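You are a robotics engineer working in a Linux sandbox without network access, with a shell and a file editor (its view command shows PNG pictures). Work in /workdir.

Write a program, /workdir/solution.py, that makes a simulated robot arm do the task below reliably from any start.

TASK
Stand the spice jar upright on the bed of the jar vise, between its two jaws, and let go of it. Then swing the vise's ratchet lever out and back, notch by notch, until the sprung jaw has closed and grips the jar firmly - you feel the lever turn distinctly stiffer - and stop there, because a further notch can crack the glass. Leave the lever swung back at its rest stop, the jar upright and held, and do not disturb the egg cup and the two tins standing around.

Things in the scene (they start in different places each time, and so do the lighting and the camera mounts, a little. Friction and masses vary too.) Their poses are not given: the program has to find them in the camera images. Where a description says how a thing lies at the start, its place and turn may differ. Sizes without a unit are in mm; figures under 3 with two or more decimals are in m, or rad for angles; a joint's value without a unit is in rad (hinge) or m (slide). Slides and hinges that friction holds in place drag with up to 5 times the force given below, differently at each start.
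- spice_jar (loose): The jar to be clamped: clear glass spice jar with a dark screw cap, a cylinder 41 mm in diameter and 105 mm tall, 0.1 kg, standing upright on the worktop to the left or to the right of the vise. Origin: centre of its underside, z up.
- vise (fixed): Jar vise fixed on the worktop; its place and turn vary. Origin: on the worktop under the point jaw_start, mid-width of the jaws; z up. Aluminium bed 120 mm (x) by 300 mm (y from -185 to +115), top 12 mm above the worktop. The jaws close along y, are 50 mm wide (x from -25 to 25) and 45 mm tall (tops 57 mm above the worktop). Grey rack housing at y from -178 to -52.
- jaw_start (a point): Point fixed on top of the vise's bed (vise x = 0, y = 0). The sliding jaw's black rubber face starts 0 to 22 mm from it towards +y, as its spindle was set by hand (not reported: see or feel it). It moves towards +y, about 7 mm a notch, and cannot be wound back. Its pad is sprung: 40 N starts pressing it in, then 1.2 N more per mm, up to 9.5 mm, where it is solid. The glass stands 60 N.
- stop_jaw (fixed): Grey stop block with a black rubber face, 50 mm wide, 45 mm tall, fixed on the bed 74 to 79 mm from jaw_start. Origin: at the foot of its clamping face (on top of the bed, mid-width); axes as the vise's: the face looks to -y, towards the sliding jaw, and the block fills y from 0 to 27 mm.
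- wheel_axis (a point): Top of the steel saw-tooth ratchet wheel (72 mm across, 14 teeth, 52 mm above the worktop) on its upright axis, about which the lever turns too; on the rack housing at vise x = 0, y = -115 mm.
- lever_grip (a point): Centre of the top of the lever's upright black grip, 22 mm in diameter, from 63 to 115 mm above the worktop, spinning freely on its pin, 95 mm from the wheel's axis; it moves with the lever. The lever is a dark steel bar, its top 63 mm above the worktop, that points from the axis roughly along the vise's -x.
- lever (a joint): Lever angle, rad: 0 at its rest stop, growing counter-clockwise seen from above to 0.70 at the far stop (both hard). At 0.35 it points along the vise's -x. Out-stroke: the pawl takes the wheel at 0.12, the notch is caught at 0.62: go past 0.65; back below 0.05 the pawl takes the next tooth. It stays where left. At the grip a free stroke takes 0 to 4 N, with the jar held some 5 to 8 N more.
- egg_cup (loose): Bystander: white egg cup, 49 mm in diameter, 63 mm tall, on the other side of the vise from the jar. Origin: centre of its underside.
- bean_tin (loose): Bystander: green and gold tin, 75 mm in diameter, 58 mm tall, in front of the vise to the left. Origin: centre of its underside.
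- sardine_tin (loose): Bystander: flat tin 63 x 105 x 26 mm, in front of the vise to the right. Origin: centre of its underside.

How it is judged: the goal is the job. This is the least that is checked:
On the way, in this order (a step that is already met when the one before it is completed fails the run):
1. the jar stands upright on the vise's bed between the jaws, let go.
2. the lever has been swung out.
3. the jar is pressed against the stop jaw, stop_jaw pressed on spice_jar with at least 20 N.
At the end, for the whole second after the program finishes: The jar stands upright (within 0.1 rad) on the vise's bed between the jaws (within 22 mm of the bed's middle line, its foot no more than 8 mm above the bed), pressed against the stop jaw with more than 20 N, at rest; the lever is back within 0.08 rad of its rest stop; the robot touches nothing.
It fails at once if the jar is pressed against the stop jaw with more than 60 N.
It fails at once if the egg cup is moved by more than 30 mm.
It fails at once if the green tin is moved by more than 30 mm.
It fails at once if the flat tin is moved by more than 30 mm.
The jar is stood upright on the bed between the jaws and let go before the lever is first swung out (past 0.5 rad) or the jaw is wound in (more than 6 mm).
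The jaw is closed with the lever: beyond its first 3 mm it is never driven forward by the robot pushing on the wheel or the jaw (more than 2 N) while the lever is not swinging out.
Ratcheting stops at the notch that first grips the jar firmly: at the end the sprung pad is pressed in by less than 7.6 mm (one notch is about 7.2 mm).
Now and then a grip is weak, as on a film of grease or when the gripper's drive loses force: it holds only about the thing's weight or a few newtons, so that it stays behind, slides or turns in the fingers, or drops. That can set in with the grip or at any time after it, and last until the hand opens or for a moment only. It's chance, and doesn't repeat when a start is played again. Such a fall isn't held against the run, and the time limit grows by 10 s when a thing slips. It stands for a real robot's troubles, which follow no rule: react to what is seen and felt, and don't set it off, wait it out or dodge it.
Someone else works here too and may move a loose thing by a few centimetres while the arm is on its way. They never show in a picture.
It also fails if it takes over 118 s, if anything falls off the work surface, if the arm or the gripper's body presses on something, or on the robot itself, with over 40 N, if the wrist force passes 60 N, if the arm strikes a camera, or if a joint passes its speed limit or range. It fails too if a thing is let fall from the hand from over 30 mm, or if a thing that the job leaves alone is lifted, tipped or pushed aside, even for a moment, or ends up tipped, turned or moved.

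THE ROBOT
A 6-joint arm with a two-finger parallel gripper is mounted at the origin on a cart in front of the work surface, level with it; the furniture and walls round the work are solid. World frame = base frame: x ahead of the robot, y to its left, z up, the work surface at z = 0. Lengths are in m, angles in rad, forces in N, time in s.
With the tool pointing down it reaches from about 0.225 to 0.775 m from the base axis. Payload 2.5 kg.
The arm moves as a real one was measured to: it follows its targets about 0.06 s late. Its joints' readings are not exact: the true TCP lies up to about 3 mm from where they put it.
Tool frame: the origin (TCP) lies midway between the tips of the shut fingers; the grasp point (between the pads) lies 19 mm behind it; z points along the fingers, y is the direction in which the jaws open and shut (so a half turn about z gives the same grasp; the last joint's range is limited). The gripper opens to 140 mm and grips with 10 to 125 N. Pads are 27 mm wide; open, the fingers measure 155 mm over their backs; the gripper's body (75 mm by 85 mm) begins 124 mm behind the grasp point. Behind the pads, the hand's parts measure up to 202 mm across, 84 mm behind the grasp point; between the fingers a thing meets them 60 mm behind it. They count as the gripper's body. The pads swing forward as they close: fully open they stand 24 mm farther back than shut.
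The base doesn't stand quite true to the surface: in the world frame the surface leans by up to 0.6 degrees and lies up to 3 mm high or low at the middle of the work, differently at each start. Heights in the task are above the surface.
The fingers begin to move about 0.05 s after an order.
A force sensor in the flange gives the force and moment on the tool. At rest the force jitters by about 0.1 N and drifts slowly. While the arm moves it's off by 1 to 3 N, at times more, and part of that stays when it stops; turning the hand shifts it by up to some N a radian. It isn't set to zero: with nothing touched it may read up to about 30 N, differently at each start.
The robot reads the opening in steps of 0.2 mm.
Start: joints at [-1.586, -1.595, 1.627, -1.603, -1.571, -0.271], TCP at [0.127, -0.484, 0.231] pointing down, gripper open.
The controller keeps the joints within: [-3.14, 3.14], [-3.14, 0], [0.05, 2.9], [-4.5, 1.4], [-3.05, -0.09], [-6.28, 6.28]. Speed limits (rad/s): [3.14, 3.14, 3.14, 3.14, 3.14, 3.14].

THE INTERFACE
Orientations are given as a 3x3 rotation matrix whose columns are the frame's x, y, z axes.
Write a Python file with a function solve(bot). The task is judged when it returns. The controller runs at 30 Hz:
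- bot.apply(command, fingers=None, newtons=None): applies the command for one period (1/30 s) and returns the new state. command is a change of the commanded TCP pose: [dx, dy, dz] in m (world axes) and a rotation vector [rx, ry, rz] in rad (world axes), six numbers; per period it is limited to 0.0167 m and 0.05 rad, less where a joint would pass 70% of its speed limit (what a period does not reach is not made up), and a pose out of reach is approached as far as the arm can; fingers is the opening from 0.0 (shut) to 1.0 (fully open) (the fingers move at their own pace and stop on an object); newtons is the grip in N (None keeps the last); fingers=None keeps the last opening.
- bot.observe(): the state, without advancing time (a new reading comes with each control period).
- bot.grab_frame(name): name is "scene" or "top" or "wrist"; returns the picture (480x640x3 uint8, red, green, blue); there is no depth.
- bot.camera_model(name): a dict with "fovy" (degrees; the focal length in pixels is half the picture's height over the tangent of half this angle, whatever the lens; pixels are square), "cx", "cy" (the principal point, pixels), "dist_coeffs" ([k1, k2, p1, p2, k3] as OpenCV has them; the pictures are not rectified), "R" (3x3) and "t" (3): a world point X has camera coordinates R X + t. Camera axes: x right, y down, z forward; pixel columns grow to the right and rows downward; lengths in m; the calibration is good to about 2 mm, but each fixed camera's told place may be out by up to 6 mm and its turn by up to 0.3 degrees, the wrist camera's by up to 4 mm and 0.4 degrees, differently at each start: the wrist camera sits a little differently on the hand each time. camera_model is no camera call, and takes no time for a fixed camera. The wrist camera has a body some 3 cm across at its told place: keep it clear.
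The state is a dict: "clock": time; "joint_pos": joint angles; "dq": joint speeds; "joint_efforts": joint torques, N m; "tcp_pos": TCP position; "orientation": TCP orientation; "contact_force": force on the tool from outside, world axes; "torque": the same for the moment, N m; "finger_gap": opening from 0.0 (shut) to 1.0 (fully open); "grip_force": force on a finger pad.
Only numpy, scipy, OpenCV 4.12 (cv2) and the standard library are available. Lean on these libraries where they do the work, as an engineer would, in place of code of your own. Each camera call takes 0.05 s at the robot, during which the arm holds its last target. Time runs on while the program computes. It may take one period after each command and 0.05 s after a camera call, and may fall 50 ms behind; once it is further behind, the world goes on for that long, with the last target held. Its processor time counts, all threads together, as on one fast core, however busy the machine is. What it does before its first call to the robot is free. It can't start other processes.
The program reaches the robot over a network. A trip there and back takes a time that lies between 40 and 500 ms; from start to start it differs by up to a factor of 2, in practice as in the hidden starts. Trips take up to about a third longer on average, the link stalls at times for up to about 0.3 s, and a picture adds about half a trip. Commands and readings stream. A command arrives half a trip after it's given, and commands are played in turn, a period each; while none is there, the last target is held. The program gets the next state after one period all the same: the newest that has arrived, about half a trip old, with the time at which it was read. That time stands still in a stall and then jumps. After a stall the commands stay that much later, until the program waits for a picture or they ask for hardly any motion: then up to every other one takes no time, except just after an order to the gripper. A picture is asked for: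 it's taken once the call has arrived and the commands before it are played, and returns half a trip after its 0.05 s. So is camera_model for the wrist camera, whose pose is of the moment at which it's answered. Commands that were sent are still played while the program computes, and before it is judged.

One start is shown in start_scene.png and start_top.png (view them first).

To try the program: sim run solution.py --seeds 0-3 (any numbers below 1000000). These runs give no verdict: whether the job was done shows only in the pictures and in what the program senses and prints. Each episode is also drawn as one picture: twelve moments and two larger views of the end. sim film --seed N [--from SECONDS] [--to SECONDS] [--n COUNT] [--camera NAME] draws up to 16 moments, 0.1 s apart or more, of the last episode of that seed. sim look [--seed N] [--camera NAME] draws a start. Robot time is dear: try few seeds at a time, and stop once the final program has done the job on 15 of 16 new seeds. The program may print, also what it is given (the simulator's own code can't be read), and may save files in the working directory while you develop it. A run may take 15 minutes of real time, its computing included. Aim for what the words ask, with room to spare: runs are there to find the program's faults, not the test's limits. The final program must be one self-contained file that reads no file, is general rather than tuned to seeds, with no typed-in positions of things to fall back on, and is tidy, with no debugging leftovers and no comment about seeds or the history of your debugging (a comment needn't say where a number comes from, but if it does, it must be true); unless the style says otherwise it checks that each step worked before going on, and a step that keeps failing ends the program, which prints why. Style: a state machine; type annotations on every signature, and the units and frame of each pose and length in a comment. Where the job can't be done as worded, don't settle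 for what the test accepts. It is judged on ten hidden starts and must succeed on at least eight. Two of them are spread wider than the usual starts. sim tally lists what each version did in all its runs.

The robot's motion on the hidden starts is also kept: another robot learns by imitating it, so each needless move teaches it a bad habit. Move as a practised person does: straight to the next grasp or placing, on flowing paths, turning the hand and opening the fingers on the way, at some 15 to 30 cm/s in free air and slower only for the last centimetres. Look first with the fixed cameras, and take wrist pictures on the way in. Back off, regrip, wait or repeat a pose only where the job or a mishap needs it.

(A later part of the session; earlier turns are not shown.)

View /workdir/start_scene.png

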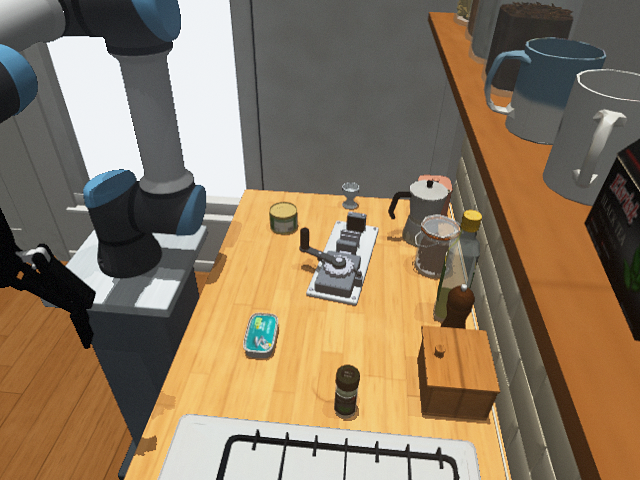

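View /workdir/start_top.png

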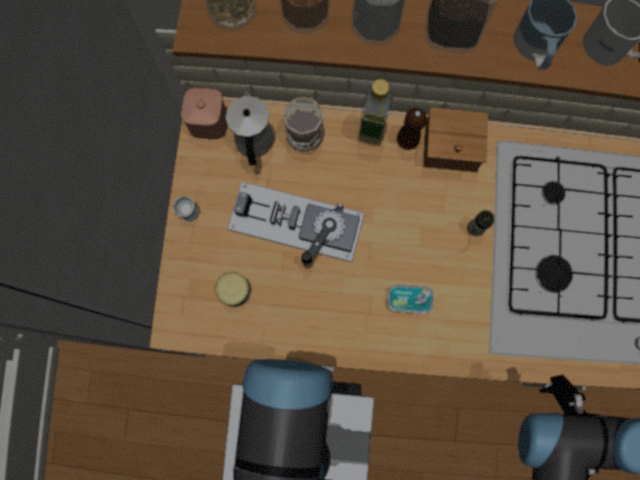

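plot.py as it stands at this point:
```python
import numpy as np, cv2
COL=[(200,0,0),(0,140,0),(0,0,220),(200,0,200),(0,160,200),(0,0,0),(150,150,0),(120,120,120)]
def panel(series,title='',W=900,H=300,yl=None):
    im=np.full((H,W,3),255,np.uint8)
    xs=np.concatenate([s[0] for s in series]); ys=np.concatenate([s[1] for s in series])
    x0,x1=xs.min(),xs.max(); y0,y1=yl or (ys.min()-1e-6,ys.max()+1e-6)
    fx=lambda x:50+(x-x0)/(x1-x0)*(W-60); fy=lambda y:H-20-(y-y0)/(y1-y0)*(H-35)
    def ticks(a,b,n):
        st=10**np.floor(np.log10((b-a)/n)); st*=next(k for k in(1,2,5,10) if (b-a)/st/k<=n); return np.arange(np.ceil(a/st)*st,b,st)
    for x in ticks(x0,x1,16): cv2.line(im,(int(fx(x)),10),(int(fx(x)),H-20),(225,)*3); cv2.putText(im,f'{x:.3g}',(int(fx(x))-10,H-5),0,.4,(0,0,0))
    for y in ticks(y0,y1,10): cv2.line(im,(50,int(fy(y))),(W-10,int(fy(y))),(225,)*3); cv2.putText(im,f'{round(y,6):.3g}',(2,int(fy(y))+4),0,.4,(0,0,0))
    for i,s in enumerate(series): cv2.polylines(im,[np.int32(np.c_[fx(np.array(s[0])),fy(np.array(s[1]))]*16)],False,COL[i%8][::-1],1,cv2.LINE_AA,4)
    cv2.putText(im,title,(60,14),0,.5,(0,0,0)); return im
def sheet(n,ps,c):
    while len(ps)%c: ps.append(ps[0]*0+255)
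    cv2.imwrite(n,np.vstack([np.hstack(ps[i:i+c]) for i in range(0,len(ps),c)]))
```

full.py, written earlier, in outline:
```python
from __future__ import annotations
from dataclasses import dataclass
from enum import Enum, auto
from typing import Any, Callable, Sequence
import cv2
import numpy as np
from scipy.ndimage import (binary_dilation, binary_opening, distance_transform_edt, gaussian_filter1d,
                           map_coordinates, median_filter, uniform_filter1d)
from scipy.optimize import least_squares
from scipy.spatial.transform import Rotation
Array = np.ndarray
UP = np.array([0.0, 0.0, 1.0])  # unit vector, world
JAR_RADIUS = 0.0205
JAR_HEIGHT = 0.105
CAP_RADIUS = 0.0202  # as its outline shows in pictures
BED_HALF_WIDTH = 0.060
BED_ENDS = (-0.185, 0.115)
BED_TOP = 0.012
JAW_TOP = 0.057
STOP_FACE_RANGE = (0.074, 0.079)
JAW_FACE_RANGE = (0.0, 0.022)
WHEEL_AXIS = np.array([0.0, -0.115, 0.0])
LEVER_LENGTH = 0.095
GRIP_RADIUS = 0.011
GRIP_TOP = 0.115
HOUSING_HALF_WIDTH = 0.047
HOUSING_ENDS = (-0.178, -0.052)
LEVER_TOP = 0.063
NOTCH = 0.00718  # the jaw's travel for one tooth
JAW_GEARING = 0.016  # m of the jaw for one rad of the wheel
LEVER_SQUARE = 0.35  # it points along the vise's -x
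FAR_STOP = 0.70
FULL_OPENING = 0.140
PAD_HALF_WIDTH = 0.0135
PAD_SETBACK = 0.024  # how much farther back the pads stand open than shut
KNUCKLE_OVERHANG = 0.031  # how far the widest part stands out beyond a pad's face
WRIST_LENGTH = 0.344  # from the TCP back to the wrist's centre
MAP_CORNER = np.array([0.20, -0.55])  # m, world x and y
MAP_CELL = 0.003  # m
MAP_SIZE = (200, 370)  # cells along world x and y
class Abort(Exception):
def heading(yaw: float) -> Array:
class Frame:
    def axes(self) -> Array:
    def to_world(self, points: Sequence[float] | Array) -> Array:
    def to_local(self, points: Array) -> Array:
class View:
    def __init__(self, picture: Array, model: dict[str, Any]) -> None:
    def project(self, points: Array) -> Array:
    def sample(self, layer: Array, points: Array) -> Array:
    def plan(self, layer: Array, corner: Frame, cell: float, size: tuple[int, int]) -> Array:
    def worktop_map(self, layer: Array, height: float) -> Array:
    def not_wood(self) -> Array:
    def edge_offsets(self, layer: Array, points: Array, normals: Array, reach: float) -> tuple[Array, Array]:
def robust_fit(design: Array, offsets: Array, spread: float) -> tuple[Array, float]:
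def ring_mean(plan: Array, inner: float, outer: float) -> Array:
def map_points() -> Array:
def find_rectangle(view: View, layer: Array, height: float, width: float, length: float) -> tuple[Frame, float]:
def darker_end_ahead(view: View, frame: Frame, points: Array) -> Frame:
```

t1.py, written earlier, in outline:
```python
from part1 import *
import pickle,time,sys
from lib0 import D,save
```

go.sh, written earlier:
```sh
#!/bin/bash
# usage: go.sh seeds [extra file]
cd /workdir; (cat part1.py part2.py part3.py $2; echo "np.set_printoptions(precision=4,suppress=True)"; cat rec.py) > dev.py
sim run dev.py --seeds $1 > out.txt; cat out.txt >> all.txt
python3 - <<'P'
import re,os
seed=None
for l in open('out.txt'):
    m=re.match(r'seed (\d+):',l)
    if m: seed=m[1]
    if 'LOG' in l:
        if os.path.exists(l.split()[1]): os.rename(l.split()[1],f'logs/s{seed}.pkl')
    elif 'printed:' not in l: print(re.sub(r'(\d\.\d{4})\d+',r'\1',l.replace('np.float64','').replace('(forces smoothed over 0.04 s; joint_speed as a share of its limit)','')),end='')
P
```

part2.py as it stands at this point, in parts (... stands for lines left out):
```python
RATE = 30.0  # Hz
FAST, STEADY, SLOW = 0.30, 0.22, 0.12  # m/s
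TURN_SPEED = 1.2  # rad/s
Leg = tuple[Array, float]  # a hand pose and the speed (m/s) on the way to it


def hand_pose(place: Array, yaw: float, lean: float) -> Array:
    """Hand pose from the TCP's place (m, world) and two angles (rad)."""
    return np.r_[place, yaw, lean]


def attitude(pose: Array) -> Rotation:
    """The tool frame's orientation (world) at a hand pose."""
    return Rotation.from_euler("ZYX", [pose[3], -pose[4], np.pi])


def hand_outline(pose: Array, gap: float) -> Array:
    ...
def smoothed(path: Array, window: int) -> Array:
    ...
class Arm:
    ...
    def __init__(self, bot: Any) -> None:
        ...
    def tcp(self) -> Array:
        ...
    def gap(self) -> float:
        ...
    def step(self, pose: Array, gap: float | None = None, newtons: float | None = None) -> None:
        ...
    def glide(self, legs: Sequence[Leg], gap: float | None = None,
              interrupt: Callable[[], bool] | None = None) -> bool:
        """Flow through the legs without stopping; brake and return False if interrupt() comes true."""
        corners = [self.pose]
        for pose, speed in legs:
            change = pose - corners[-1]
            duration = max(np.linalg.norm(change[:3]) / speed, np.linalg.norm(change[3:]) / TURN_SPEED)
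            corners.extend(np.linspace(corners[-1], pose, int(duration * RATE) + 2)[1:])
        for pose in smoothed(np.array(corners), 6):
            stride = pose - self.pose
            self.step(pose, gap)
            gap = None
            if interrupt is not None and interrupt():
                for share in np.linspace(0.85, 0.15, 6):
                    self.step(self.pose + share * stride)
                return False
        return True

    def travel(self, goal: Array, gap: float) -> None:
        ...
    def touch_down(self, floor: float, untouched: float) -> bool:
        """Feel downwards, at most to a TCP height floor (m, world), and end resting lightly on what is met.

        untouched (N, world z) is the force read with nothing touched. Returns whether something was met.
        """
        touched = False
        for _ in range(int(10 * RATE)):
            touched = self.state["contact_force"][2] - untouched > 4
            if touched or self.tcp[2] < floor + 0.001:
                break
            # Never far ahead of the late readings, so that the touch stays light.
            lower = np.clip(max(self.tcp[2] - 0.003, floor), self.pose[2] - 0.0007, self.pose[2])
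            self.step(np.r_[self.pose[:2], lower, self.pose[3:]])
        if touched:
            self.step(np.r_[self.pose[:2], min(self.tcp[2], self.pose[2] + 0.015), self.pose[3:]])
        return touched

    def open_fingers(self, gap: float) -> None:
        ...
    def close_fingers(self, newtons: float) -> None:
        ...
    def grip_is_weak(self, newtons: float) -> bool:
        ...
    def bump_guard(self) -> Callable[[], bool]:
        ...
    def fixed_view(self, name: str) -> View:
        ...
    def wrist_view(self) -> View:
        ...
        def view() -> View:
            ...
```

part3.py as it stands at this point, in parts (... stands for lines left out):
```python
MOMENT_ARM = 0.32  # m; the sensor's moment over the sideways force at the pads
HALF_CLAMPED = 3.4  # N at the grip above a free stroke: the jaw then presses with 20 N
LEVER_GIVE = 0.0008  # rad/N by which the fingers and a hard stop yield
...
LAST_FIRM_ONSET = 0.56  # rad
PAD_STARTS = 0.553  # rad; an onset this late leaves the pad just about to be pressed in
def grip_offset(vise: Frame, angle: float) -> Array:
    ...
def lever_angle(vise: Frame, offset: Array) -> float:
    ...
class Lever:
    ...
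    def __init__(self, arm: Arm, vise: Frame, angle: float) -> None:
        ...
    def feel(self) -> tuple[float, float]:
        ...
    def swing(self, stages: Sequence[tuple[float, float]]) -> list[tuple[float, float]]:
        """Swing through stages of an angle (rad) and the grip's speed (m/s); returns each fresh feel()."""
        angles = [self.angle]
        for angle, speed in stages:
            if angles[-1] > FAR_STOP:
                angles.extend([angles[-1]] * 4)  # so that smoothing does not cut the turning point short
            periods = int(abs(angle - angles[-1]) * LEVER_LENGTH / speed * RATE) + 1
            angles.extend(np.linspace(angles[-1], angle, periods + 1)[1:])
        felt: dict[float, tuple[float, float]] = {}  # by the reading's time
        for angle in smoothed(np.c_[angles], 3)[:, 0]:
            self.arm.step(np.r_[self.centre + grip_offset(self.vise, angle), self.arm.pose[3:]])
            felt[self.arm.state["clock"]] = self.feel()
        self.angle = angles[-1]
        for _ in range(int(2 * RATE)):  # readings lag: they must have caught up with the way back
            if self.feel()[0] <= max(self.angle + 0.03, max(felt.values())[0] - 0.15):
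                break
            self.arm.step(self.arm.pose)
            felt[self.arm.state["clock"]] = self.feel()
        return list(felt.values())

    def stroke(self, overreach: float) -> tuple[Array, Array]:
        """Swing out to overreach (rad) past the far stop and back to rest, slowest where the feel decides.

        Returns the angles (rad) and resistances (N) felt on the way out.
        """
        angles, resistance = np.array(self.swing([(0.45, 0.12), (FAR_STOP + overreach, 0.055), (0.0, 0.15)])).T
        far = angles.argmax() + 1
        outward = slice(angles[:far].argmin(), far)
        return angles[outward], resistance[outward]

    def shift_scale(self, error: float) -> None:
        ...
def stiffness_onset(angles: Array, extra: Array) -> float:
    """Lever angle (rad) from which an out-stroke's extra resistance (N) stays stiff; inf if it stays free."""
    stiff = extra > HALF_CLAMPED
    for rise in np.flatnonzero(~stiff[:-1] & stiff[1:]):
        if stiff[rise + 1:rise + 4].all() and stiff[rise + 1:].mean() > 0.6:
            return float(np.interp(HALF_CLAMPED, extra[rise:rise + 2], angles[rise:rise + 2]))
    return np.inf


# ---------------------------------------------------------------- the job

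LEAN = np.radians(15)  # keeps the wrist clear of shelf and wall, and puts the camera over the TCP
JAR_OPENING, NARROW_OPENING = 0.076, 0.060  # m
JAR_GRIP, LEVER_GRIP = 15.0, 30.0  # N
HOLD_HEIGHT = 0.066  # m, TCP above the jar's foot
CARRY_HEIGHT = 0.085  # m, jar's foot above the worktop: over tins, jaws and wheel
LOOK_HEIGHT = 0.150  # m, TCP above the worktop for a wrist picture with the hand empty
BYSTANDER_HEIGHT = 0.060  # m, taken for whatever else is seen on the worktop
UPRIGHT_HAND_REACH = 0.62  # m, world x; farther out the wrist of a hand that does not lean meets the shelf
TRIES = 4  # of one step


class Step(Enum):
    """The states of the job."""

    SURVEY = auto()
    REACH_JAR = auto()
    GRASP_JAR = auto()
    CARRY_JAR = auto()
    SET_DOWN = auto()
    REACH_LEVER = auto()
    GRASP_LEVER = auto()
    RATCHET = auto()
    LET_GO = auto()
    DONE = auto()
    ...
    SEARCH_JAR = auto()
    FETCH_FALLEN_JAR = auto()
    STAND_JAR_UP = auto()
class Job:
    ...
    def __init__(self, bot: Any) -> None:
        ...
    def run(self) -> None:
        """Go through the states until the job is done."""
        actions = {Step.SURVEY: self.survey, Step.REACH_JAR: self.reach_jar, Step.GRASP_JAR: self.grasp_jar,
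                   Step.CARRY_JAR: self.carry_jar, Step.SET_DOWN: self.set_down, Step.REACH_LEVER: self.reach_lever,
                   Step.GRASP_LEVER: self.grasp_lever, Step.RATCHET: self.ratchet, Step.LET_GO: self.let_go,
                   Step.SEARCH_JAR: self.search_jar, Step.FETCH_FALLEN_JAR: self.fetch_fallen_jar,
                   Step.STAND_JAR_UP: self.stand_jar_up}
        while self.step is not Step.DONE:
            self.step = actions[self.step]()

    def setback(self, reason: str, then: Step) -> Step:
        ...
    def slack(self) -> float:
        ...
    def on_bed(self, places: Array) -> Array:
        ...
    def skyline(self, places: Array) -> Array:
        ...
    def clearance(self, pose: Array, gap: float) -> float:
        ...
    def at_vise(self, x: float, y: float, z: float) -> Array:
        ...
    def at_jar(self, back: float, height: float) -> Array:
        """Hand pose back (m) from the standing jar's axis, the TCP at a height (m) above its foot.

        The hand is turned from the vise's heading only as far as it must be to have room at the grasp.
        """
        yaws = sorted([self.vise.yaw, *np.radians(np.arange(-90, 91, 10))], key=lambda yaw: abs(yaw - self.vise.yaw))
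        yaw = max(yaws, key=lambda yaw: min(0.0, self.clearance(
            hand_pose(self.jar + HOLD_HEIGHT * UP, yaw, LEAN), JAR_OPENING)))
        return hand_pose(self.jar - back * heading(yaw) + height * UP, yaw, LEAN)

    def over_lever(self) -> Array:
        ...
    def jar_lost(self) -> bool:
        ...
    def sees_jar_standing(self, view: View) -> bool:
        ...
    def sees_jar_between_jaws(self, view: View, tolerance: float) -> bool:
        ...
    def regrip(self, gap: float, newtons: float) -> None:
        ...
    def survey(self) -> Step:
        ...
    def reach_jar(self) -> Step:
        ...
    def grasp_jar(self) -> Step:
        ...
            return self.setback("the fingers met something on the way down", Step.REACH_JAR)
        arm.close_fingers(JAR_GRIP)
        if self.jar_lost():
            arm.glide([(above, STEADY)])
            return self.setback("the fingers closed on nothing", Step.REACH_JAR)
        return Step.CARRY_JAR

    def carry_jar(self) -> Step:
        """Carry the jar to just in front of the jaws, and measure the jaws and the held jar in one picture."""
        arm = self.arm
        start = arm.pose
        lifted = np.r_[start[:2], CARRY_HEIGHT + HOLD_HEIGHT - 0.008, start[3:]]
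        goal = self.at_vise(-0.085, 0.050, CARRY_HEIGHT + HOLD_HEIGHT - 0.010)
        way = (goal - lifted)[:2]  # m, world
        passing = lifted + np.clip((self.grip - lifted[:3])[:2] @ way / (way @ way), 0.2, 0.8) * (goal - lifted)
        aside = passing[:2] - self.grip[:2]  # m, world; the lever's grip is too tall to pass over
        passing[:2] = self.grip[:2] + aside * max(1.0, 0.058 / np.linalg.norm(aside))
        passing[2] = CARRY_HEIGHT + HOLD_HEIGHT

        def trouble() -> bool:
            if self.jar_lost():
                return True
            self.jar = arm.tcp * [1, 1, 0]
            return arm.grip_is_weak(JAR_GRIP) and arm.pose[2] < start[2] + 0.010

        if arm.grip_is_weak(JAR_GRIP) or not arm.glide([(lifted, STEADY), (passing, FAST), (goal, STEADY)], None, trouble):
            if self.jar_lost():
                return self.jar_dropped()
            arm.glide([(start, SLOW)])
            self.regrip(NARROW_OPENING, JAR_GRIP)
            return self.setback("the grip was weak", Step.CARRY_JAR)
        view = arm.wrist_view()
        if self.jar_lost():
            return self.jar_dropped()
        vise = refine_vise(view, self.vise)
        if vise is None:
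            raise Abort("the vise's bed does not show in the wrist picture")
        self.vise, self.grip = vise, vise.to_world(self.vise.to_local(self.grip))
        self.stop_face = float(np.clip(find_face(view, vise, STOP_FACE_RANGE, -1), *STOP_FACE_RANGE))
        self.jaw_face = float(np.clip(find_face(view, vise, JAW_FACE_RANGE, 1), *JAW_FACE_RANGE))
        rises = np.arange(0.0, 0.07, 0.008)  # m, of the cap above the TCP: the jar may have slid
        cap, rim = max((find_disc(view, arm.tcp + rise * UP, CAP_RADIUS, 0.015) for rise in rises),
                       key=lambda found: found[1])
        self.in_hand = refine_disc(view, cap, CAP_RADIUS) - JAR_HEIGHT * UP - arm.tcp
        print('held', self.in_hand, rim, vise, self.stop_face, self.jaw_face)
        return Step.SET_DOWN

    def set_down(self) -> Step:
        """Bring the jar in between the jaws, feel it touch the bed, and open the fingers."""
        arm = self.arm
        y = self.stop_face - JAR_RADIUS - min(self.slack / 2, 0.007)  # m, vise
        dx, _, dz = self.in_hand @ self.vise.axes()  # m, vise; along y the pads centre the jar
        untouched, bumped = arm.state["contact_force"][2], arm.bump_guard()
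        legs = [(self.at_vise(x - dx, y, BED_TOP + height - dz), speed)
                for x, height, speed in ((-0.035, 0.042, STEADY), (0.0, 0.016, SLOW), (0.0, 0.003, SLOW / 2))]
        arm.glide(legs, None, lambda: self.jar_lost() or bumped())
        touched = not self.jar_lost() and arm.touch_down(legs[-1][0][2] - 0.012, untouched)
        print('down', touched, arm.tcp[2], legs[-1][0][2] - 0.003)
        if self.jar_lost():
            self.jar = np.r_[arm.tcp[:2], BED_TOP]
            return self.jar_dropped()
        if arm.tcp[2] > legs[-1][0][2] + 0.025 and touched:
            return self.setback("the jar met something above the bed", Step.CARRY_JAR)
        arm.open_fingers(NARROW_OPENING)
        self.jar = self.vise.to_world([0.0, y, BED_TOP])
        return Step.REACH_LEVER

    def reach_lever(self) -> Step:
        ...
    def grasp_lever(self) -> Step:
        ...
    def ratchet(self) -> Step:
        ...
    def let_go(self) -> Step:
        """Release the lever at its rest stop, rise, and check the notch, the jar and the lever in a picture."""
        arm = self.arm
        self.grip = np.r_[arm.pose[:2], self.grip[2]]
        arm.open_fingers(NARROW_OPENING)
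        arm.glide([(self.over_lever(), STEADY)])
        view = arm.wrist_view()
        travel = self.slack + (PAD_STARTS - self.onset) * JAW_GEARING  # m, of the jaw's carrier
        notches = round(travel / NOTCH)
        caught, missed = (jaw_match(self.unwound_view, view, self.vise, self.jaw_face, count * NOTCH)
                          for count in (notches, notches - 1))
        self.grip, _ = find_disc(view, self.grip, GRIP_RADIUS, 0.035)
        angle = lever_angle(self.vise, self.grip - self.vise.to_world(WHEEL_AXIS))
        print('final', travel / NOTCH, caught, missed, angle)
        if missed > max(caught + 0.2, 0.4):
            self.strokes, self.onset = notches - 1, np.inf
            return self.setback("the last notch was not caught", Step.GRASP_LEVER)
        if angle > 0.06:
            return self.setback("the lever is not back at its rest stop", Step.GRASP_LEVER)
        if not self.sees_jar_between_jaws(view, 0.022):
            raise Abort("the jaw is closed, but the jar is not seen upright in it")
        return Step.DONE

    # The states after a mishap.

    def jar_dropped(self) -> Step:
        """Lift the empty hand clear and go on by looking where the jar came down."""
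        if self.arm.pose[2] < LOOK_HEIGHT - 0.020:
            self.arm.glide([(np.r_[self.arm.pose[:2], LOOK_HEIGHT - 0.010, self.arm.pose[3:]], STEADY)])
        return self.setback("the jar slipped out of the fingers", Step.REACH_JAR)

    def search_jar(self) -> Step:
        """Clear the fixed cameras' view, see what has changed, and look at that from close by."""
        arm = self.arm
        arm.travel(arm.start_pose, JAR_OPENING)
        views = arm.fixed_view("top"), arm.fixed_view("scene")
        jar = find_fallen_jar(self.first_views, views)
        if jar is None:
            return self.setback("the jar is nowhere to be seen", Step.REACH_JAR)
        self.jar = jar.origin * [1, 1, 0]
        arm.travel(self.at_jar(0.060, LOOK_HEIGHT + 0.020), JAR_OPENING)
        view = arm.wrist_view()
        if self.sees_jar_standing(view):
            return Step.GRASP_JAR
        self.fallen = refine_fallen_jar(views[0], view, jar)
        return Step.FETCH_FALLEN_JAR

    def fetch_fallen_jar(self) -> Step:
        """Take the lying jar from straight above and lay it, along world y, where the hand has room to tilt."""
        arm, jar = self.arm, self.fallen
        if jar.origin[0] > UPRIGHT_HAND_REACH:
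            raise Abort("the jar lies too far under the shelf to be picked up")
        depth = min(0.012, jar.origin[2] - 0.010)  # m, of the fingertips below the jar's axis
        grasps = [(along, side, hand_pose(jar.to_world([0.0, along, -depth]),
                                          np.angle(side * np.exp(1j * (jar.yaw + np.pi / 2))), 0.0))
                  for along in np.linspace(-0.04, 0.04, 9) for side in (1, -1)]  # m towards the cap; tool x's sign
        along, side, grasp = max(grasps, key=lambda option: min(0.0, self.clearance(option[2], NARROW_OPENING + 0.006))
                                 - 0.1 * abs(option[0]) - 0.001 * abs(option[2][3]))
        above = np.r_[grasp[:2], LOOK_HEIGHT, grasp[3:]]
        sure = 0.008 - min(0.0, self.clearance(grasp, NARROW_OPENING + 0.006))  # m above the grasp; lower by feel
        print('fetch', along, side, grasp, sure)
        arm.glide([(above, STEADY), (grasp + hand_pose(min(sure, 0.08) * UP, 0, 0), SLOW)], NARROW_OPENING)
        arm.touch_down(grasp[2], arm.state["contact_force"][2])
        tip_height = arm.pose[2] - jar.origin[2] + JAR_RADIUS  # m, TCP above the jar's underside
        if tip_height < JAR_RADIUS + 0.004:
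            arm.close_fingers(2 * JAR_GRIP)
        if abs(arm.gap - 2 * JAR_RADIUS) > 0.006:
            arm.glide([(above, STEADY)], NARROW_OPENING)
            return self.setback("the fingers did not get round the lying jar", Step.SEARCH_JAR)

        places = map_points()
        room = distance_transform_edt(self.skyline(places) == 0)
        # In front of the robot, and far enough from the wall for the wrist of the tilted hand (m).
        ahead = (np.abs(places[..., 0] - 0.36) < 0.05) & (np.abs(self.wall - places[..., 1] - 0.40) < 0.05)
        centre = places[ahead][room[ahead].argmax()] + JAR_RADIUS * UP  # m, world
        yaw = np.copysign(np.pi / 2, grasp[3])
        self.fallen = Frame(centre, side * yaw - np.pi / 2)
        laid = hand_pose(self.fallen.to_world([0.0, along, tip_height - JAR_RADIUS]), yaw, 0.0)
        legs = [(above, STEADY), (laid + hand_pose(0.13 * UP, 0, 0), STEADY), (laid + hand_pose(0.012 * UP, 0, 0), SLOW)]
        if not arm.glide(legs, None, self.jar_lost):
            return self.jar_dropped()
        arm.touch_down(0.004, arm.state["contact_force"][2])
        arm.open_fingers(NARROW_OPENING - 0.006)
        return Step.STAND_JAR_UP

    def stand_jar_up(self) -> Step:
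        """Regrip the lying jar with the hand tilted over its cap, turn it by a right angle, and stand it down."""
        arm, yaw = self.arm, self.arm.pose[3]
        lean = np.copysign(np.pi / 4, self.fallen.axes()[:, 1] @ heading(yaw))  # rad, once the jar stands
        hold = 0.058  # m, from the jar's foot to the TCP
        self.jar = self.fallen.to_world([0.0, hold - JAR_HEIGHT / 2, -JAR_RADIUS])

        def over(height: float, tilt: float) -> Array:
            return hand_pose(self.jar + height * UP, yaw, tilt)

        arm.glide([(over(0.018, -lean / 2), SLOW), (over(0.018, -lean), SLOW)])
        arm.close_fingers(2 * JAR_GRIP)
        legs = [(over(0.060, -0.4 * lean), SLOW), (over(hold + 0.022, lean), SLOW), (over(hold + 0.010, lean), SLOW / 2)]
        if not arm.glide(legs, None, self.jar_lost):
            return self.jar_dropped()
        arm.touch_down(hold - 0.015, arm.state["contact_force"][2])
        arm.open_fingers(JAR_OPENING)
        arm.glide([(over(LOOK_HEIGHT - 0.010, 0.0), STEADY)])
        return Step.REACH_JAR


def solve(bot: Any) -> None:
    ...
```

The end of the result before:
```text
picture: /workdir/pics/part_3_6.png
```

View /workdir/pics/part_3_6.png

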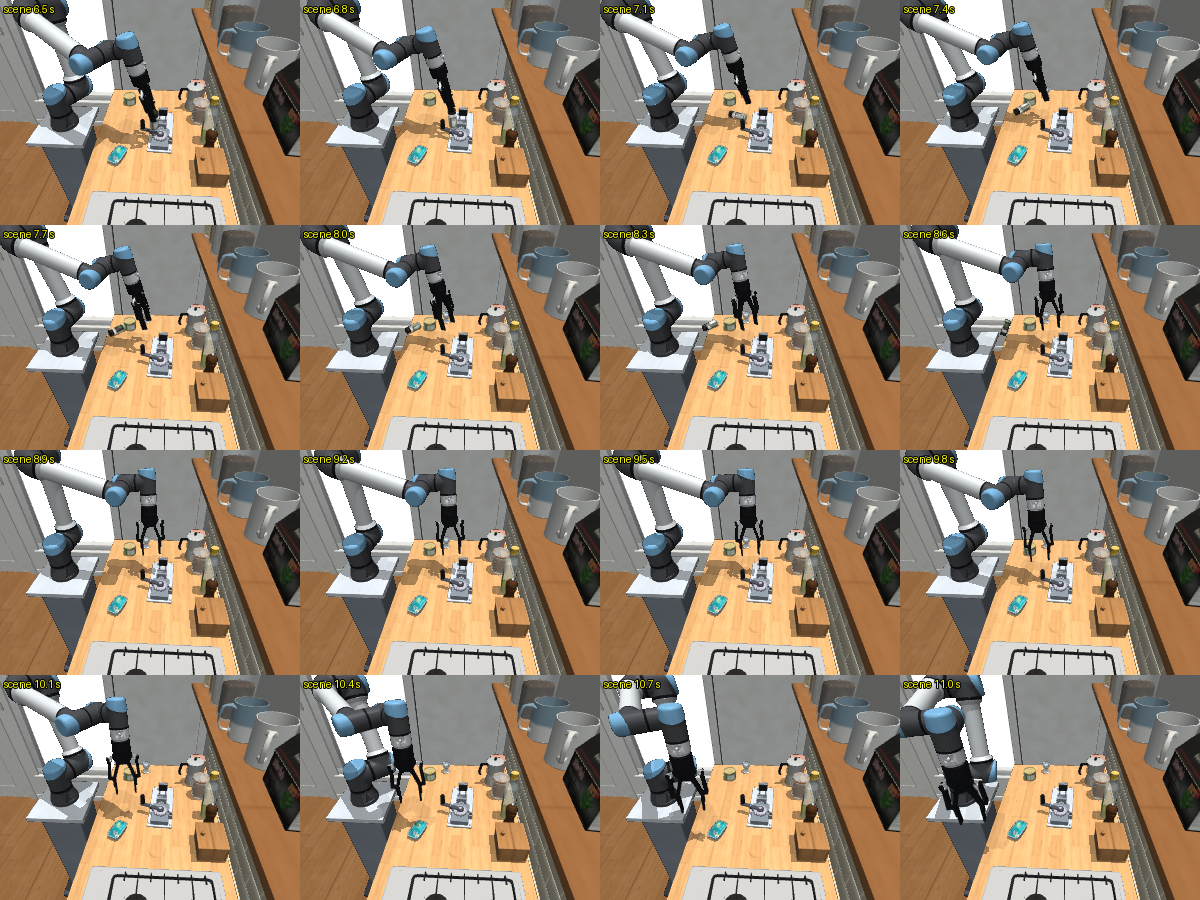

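```bash
cd /workdir; (cat inj.py; echo "MODES=lambda j: ('topple',-.03,-.06,-.5,.6) if j.jar[1]>.25 else ('drop',1) if j.jar[1]<-.3 else ('drop',62)") > inj2.py; ./go.sh 5-7 inj2.py
```

```text
seed 5: ran (67.13 s, 0.41 s of it while the program computed)
  peaks : {'wrist_N': 55.35, 'joint_speed': 0.65}
    survey Frame(origin=array([ 0.5279, -0.0736,  0.    ]), yaw=(-0.0523)) 0.359 [0.545 0.278 0.   ] 1.4131
    slip [0.0032 0.001  0.    ]
    see [0.5485 0.2881 0.1082] 0.7807
    INJECT ('topple', -0.03, -0.06, -0.5, 0.6)
    9.3 s, CARRY_JAR: the jar slipped out of the fingers
    see [0.4675 0.2939 0.1127] 0.3373
    10.6 s, REACH_JAR: the jar does not stand where it was expected
    fallen Frame(origin=array([0.4899, 0.2221, 0.0205]), yaw=(-1.4137)) 0.7574
    see [0.4314 0.2268 0.1348] 0.3154
    refined Frame(origin=array([0.4892, 0.2265, 0.0205]), yaw=(-1.4137)) 0.9241
    fetch 0.0 -1 [0.4892 0.2265 0.01   0.1571 0.    ] 0.008
    22.9 s, FETCH_FALLEN_JAR: the jar slipped out of the fingers
    see [0.433  0.2913 0.1001] 0.3375
    24.0 s, REACH_JAR: the jar does not stand where it was expected
    fallen Frame(origin=array([0.4903, 0.2238, 0.0205]), yaw=(-1.3613)) 0.7569
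    see [0.4362 0.2234 0.0598] 0.3229
    refined Frame(origin=array([0.4894, 0.2282, 0.0205]), yaw=(-1.3613)) 0.9292
    fetch 0.0 -1 [0.4894 0.2282 0.01   0.2094 0.    ] 0.008
    see [ 0.3103 -0.0041  0.1012] 0.7579
    held [ 0.0006 -0.0001 -0.0733] 0.5299 Frame(origin=array([ 0.5345, -0.0711, -0.0073]), yaw=(-0.0518)) 0.0767 0.0146
    down True 0.0784 0.0780
    between 4.4848e-17 -0.0069 0.5474
    grip 0.7015 0.0976
    a0 0.0443
    stroke 1 onset 0.716 reach 0.718 end extra [ 0.2 -0.2  5.6] gap 0.0205 33
    scale -0.0136 True 1.5752
    stroke 2 onset inf reach 0.707 end extra [-0.1  0.   1.7] gap 0.0205 33
    stroke 3 onset 0.477 reach 0.7 end extra [6.7 6.9 5.7] gap 0.0205 33
    final 3.1140 0.7458 0.0220 0.0144
    between 0.0015 0.0010 0.5472
    Done: the jar is clamped and the lever is back at rest.
seed 6: ran (24.09 s, 0.11 s of it while the program computed)
  peaks : {'wrist_N': 18.93, 'joint_speed': 0.25}
    survey Frame(origin=array([ 0.5473, -0.0105,  0.    ]), yaw=(-0.0523)) 0.359 [ 0.506 -0.313  0.   ] 0.7769
    slip [-0.0014  0.001   0.    ]
    see [ 0.5116 -0.3118  0.1091] 0.7765
    INJECT ('drop', 1)
    held [-0.0008 -0.0001 -0.0817] 0.5376 Frame(origin=array([ 0.5455, -0.0061,  0.0001]), yaw=(-0.0516)) 0.0777 0.0008
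    down True 0.0951 0.0937
    between 2.0203e-17 -0.0069 0.5476
    grip 0.7386 0.0959
    a0 0.0602
    stroke 1 onset 0.718 reach 0.72 end extra [-0.2  3.9  4.8] gap 0.0203 34
    scale -0.0165 True 3.7563
    stroke 2 onset inf reach 0.707 end extra [ 0.2 -0.2  2.3] gap 0.0203 33
    stroke 3 onset inf reach 0.706 end extra [0.7 0.  0.5] gap 0.0203 33
    stroke 4 onset inf reach 0.707 end extra [-0.2  2.2  2.3] gap 0.0203 33
    stroke 5 onset 0.509 reach 0.701 end extra [6.6 6.6 6.4] gap 0.0203 33
    final 5.0871 0.7247 -0.2853 0.0131
    between 0.0005 0.0010 0.5508
    Done: the jar is clamped and the lever is back at rest.
seed 7: ran (21.71 s, 0.09 s of it while the program computed)
  peaks : {'wrist_N': 25.1, 'joint_speed': 0.3}
    survey Frame(origin=array([ 0.5504, -0.0134,  0.    ]), yaw=(-0.1047)) 0.362 [0.437 0.14  0.   ] 1.5161
    slip [-0.001 -0.001  0.   ]
    see [0.4384 0.152  0.1067] 0.8033
    INJECT ('drop', 62)
    held [ 0.0004  0.0002 -0.0658] 0.4783 Frame(origin=array([ 0.5471, -0.014 , -0.0015]), yaw=(-0.1152)) 0.0789 0.0088
    down True 0.0794 0.0763
    between -3.0246e-18 -0.0070 0.5386
    grip 0.6911 0.0978
    a0 0.0594
    stroke 1 onset 0.707 reach 0.712 end extra [-0.2  7.4  8.9] gap 0.0203 33
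    scale -0.0051 True 3.3986
    stroke 2 onset inf reach 0.704 end extra [0.  0.3 2.4] gap 0.0203 33
    stroke 3 onset inf reach 0.704 end extra [-0.1  0.6  1.8] gap 0.0203 33
    stroke 4 onset 0.548 reach 0.7 end extra [5.9 6.4 1.3] gap 0.0203 33
    final 4.0644 0.8107 -0.0119 -0.0023
    between 0.0009 0.0021 0.5468
    Done: the jar is clamped and the lever is back at rest.
seed 5 drawn, picture: /workdir/pics/film_44_5.png
seed 6 drawn, picture: /workdir/pics/film_44_6.png
seed 7 drawn, picture: /workdir/pics/film_44_7.png
3 run
```

```bash
cd /workdir; python3 - <<'E'
import pickle
from plot import *
st,pics,ms=pickle.load(open('logs/s5.pkl','rb')); S=[s[3] for s in st if 18<s[3]['clock']<56]; g=lambda k:np.array([s[k] for s in S]); t=g('clock'); F=g('contact_force'); F=F-F[0]
sheet('pics/a.png',[panel([(t,g('tcp_pos')[:,i]) for i in range(3)],W=1800),panel([(t,g('tcp_pos')[:,2])],W=1800,yl=(0,.09)),panel([(t,F[:,i]) for i in range(3)],W=1800),panel([(t,g('finger_gap')*140),(t,g('grip_force'))],W=1800),panel([(t,g('joint_pos')[:,i]) for i in range(6)],W=1800)],1)
E
```

View /workdir/pics/a.png

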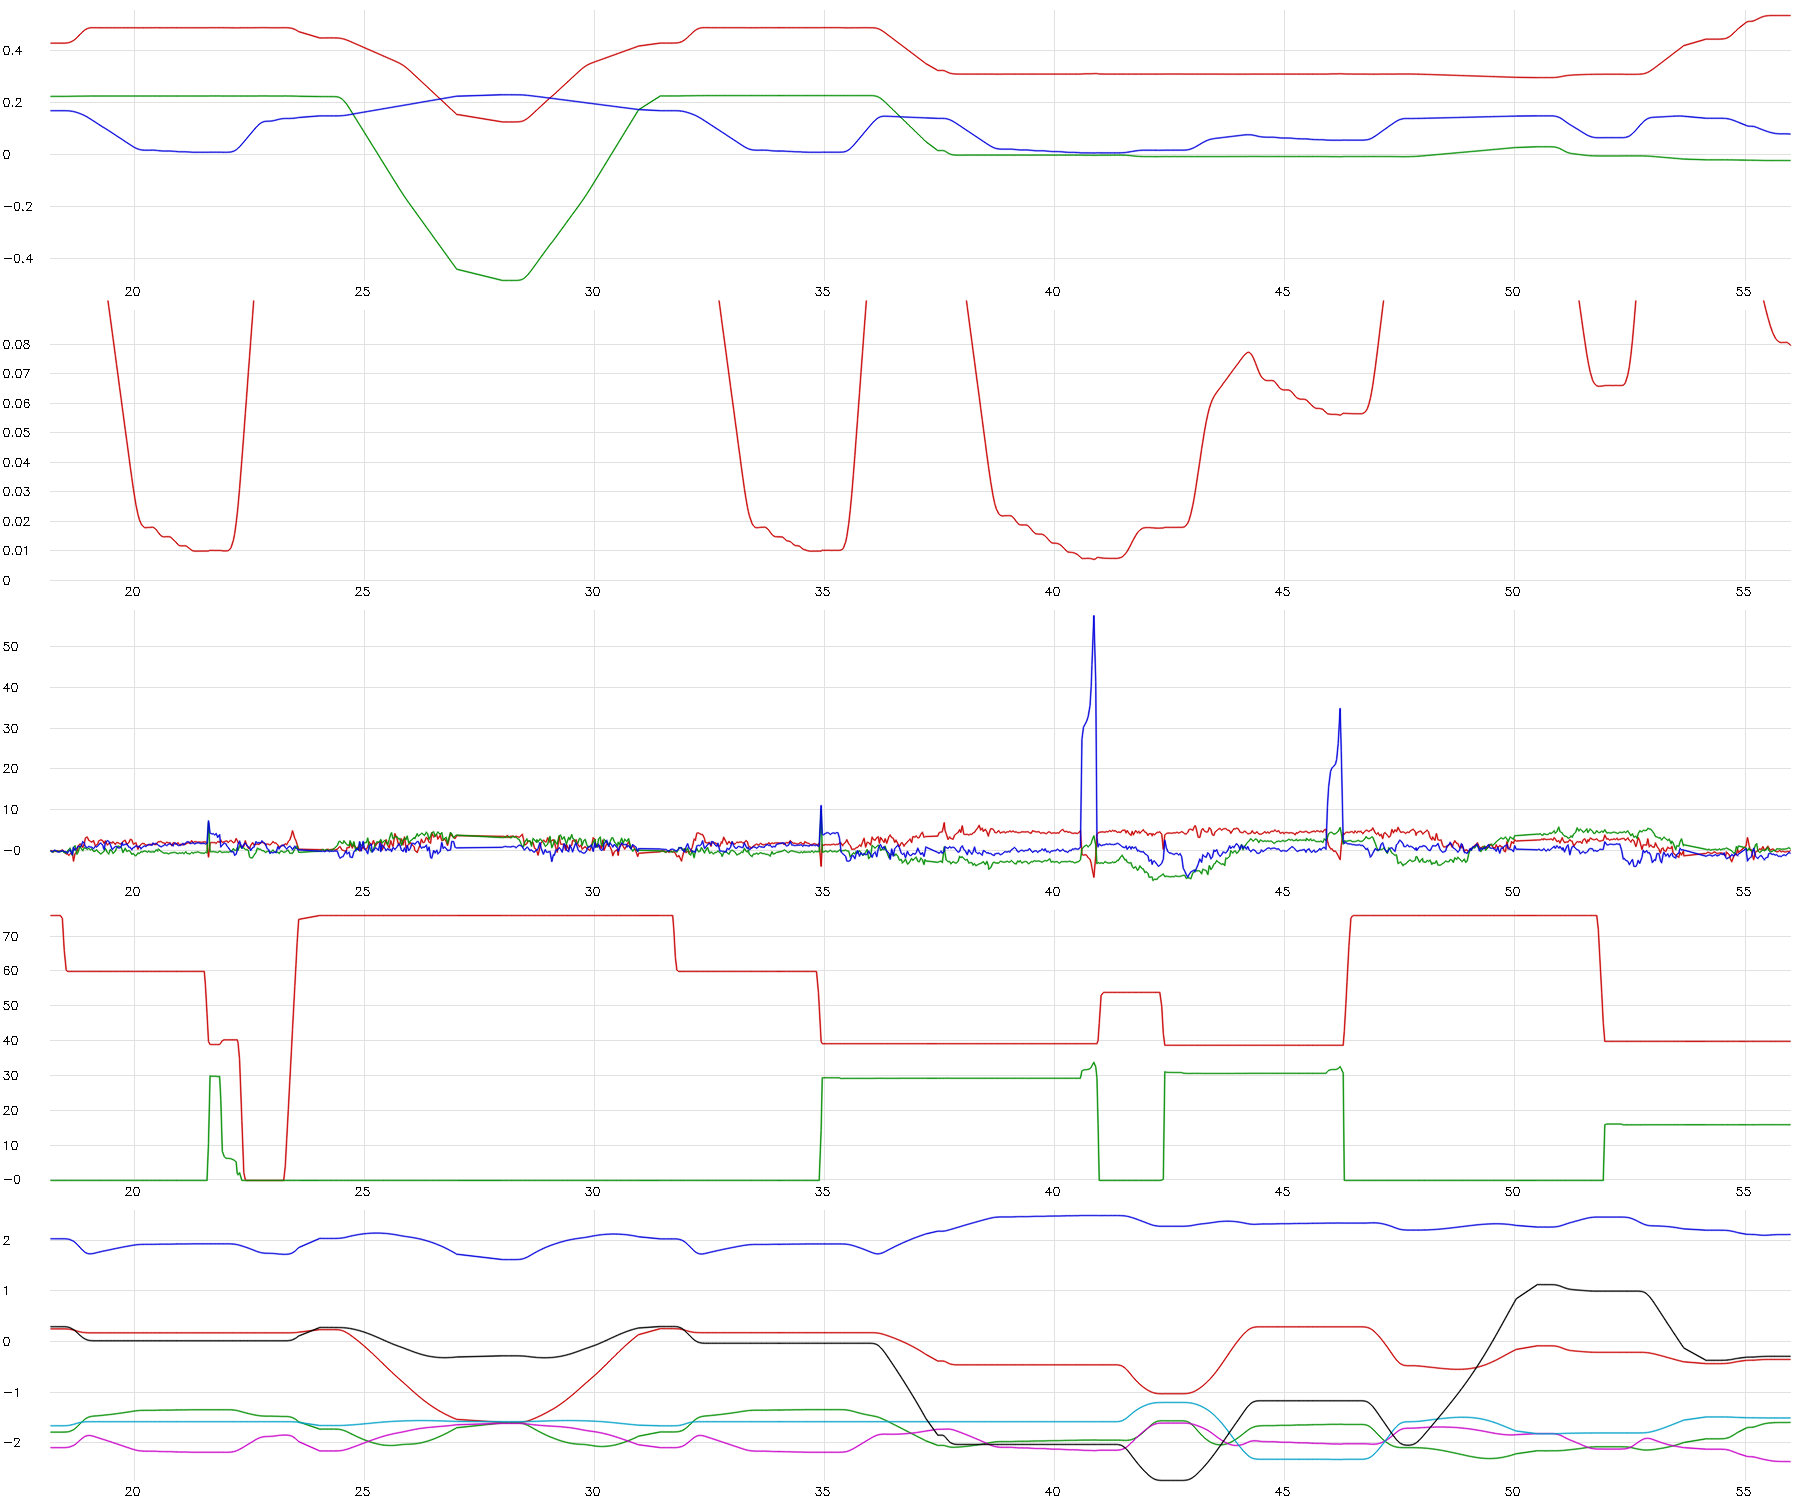

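```bash
cd /workdir; python3 - <<'E'
def rep(s,a,b):
    assert a in s,a
    return s.replace(a,b)
s=open('part2.py').read()
s=rep(s,"max(self.tcp[2] - 0.003, floor), self.pose[2] - 0.0007,","max(self.tcp[2] - 0.002, floor), self.pose[2] - 0.00022,")
s=rep(s,"for _ in range(int(10 * RATE)):","for _ in range(int(12 * RATE)):")
s=rep(s,"np.linspace(0.85, 0.15, 6)","(0.8, 0.6, 0.4, 0.2)")
open('part2.py','w').write(s)
s=open('part3.py').read()
a=s.index("        felt: dict[float"); b=s.index("    def stroke(")
s=s[:a]+'''        start, self.angle = self.angle, angles[-1]
        felt: dict[float, tuple[float, float]] = {}  # by the reading's time

        def move(angle: float) -> None:
            self.arm.step(np.r_[self.centre + grip_offset(self.vise, angle), self.arm.pose[3:]])
            if felt or self.feel()[0] < start + 0.25:  # readings lag: the first are still of the last swing
                felt[self.arm.state["clock"]] = self.feel()

        for angle in smoothed(np.c_[angles], 3)[:, 0]:
            move(angle)
        for _ in range(int(2 * RATE)):  # until the readings too are on the way back
            if felt and self.feel()[0] <= max(self.angle + 0.03, max(felt.values())[0] - 0.15):
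                break
            move(self.angle)
        return list(felt.values()) or [self.feel()]

'''+s[b:]
s=rep(s,"key=lambda yaw: abs(yaw - self.vise.yaw))","\n                      key=lambda yaw: abs(yaw - self.vise.yaw) + 0.3 * abs(yaw - self.arm.pose[3]))").replace("10))], \n","10))],\n")
s=rep(s,"    SET_DOWN = auto()","    MEASURE_JAWS = auto()\n    SET_DOWN = auto()")
s=rep(s,'''Step.CARRY_JAR: self.carry_jar, Step.SET_DOWN: self.set_down, Step.REACH_LEVER: self.reach_lever,
                   Step.GRASP_LEVER: self.grasp_lever, Step.RATCHET: self.ratchet, Step.LET_GO: self.let_go,
                   Step.SEARCH_JAR: self.search_jar, Step.FETCH_FALLEN_JAR: self.fetch_fallen_jar,
                   Step.STAND_JAR_UP: self.stand_jar_up}''','''Step.CARRY_JAR: self.carry_jar, Step.MEASURE_JAWS: self.measure_jaws, Step.SET_DOWN: self.set_down,
                   Step.REACH_LEVER: self.reach_lever, Step.GRASP_LEVER: self.grasp_lever, Step.RATCHET: self.ratchet,
                   Step.LET_GO: self.let_go, Step.SEARCH_JAR: self.search_jar,
                   Step.FETCH_FALLEN_JAR: self.fetch_fallen_jar, Step.STAND_JAR_UP: self.stand_jar_up}''')
a=s.index("    def carry_jar("); b=s.index("        self.vise, self.grip = vise, vise.to_world")
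s=s[:a]+'''    def carry_jar(self) -> Step:
        """Lift the jar and carry it to just in front of the jaws."""
        arm = self.arm
        start = arm.pose
        height = CARRY_HEIGHT + HOLD_HEIGHT  # m, world z of the TCP
        lifted = at_height(start, height - 0.008)
        goal = self.at_vise(-0.085, 0.050, height - 0.010)
        way = (goal - lifted)[:2]  # m, world
        share = np.clip((self.grip[:2] - lifted[:2]) @ way / (way @ way), 0.2, 0.8)
        passing = at_height(lifted + share * (goal - lifted), height)
        aside = passing[:2] - self.grip[:2]  # m, world; the lever's grip is too tall to pass over
        passing[:2] = self.grip[:2] + aside * max(1.0, 0.058 / np.linalg.norm(aside))
        legs = [(at_height(start, start[2] + 0.012), SLOW), (lifted, STEADY), (passing, FAST), (goal, STEADY)]

        def trouble() -> bool:
            """The jar is gone, or the grip has sagged while the jar can still be put straight back."""
            if self.jar_lost():
                return True
            self.jar = arm.tcp * [1, 1, 0]
            return arm.grip_is_weak(JAR_GRIP) and arm.pose[2] < start[2] + 0.018

        if arm.glide(legs, None, trouble):
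            return Step.MEASURE_JAWS
        if self.jar_lost():
            return self.jar_dropped(Step.REACH_JAR)
        arm.glide([(start, SLOW)])
        self.regrip(NARROW_OPENING, JAR_GRIP)
        return self.setback("the grip on the jar was weak", Step.CARRY_JAR)

    def measure_jaws(self) -> Step:
        """Measure the vise, its jaws and the held jar in one wrist picture."""
        arm = self.arm
        view = arm.wrist_view()
        if self.jar_lost():
            return self.jar_dropped(Step.REACH_JAR)
        vise = refine_vise(view, self.vise)
        if vise is None:
            return self.setback("the vise's bed does not show in the wrist picture", Step.MEASURE_JAWS)
'''+s[b:]
a=s.index("        arm.glide(legs, None, lambda: self.jar_lost() or bumped())"); b=s.index("        arm.open_fingers(NARROW_OPENING)\n        self.jar = self.vise")
s=s[:a]+'''        if arm.glide(legs, None, lambda: self.jar_lost() or bumped()):
            touched = arm.touch_down(arm.pose[2] - 0.012, untouched)  # a weak grip lets the jar slide up unfelt
            print('down', touched, arm.tcp[2], legs[-1][0][2] - 0.003)
        elif not self.jar_lost():
            return self.setback("the jar met something above the bed", Step.CARRY_JAR)
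        if self.jar_lost():
            self.jar = np.r_[arm.tcp[:2], BED_TOP]
            return self.jar_dropped(Step.REACH_JAR)
'''+s[b:]
s=rep(s,"notches = round(travel / NOTCH)","notches = min(round(travel / NOTCH), self.strokes)")
a=s.index("    def jar_dropped("); b=s.index("    def search_jar(")
s=s[:a]+'''    def jar_dropped(self, then: Step) -> Step:
        """Lift the empty hand clear and go on with then."""
        if self.arm.pose[2] < LOOK_HEIGHT - 0.020:
            self.arm.glide([(at_height(self.arm.pose, LOOK_HEIGHT - 0.010), STEADY)])
        return self.setback("the jar slipped out of the fingers", then)

'''+s[b:]
s=s.replace("return self.jar_dropped()","return self.jar_dropped(Step.SEARCH_JAR)").replace("2 * JAR_GRIP","JAR_GRIP")
s=rep(s,'''            return self.setback("the jar is nowhere to be seen", Step.REACH_JAR)''','''            raise Abort("the jar is nowhere to be seen on the worktop")''')
s=rep(s,"np.r_[grasp[:2], LOOK_HEIGHT, grasp[3:]]","at_height(grasp, LOOK_HEIGHT)")
s=rep(s,"(grasp + hand_pose(min(sure, 0.08) * UP, 0, 0), SLOW)","(at_height(grasp, grasp[2] + min(sure, 0.07)), SLOW)")
s=rep(s,"(laid + hand_pose(0.13 * UP, 0, 0), STEADY), (laid + hand_pose(0.012 * UP, 0, 0), SLOW)]","(at_height(laid, LOOK_HEIGHT), STEADY), (at_height(laid, laid[2] + 0.010), SLOW)]")
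s=rep(s,"sure = 0.008 -","sure = 0.003 -")
s=rep(s,"over(hold + 0.010, lean)","over(hold + 0.008, lean)")
open('part3.py','w').write(s)
s=open('part2.py').read()
s=rep(s,"def attitude(",'''def at_height(pose: Array, z: float) -> Array:
    """The hand pose with its TCP moved to a height z (m, world)."""
    return np.r_[pose[:2], z, pose[3:]]


def attitude(''')
s=rep(s,"self.step(np.r_[self.pose[:2], lower, self.pose[3:]])","self.step(at_height(self.pose, lower))")
s=rep(s,"self.step(np.r_[self.pose[:2], min(self.tcp[2], self.pose[2] + 0.015), self.pose[3:]])","self.step(at_height(self.pose, min(self.tcp[2], self.pose[2] + 0.015)))")
open('part2.py','w').write(s)
E
cat part1.py part2.py part3.py > full.py; cat > t4.py <<'E'
from full import *
from t1 import D
np.set_printoptions(precision=2,suppress=True,linewidth=170)
R=[]
for d in D:
    top,scene=View(d['top'],d['top_m']),View(d['scene'],d['scene_m']); v=find_vise(top); P=map_points(); q=v.to_local(P)
    ok=~((q[...,0]>-.11)&(q[...,0]<.06)&(q[...,1]>-.185)&(q[...,1]<.115))&(P[...,1]<find_wall(top))&(P[...,0]<.7)
    j,_=find_standing_jar(top,scene,ok); near=np.linalg.norm(P-j,axis=2)<.05
    caps,bodies,dk=[],[],[]
    for view,h in((top,.1),(scene,.094)):
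        L=view.worktop_map(view.light,h); caps.append(ring_mean(L,.026,.036)-ring_mean(L,0,.017)); f=view.not_wood()
        bodies+=[ring_mean(view.worktop_map(f,z),0,.012) for z in(.02,.05)]
        wood=np.percentile(view.worktop_map(view.light,0),75)
        dk+=[wood-ring_mean(view.worktop_map(view.light,z),0,.012) for z in(.012,.035,.06)]
    rg=ring_mean(top.worktop_map(top.not_wood(),.03),.04,.06); base=(np.minimum(*caps)+.3*np.add(*caps)).clip(0); b=np.min(bodies,0); dk=np.min(dk,0)
    sg=ring_mean(scene.worktop_map(scene.not_wood(),.01),.035,.05)
    V=[base*(.5+.5*b)*(1-.7*rg),base*(.2+.8*b)*(1-.7*rg),base*(.5+.5*b)*(1-.7*rg)*(.3+dk.clip(0,.7)),base*(.5+.5*b)*(1-.5*rg)*(1-.6*sg)*(.3+dk.clip(0,.7))]
    R.append([x[ok&near].max()/x[ok&~near].max() for x in V]+[x[ok&near].max() for x in V])
R=np.array(R); print(R); print(R.min(0))
E
python3 t4.py
```

```text
[[2.18 4.05 5.   4.41 1.23 1.17 1.23 1.09]
 [3.25 3.44 4.17 4.48 1.14 0.98 1.07 1.01]
 [4.31 4.37 4.32 4.66 1.72 1.66 1.72 1.55]
 [2.5  3.62 3.93 4.09 1.19 1.14 1.19 1.05]
 [2.31 1.86 2.31 2.52 1.04 0.74 1.04 0.97]
 [2.36 2.49 3.16 3.06 1.39 1.24 1.39 1.27]
 [2.32 2.11 2.63 2.99 0.77 0.54 0.77 0.74]
 [3.56 4.74 4.53 4.97 1.58 1.44 1.58 1.46]
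 [3.57 3.46 3.63 4.12 1.55 1.43 1.55 1.42]
 [2.04 1.69 2.79 2.91 0.83 0.64 0.83 0.79]
 [2.08 2.04 5.11 5.22 0.75 0.49 0.67 0.61]
 [3.55 5.6  5.77 6.41 1.7  1.57 1.7  1.53]
 [3.16 4.1  5.   5.3  1.58 1.47 1.58 1.43]
 [2.8  3.04 3.77 4.31 0.91 0.7  0.91 0.82]
 [3.52 3.76 4.57 4.4  1.31 1.21 0.99 0.92]
 [1.41 1.   1.68 1.9  0.63 0.42 0.63 0.61]
 [2.04 1.53 2.05 2.22 0.8  0.47 0.8  0.72]
 [3.06 4.01 3.9  4.18 1.52 1.4  1.52 1.37]
 [2.86 2.77 4.8  5.53 1.22 0.98 1.22 1.19]
 [4.48 4.87 5.15 5.89 1.58 1.51 1.58 1.43]]
[1.41 1.   1.68 1.9  0.63 0.42 0.63 0.61]
```

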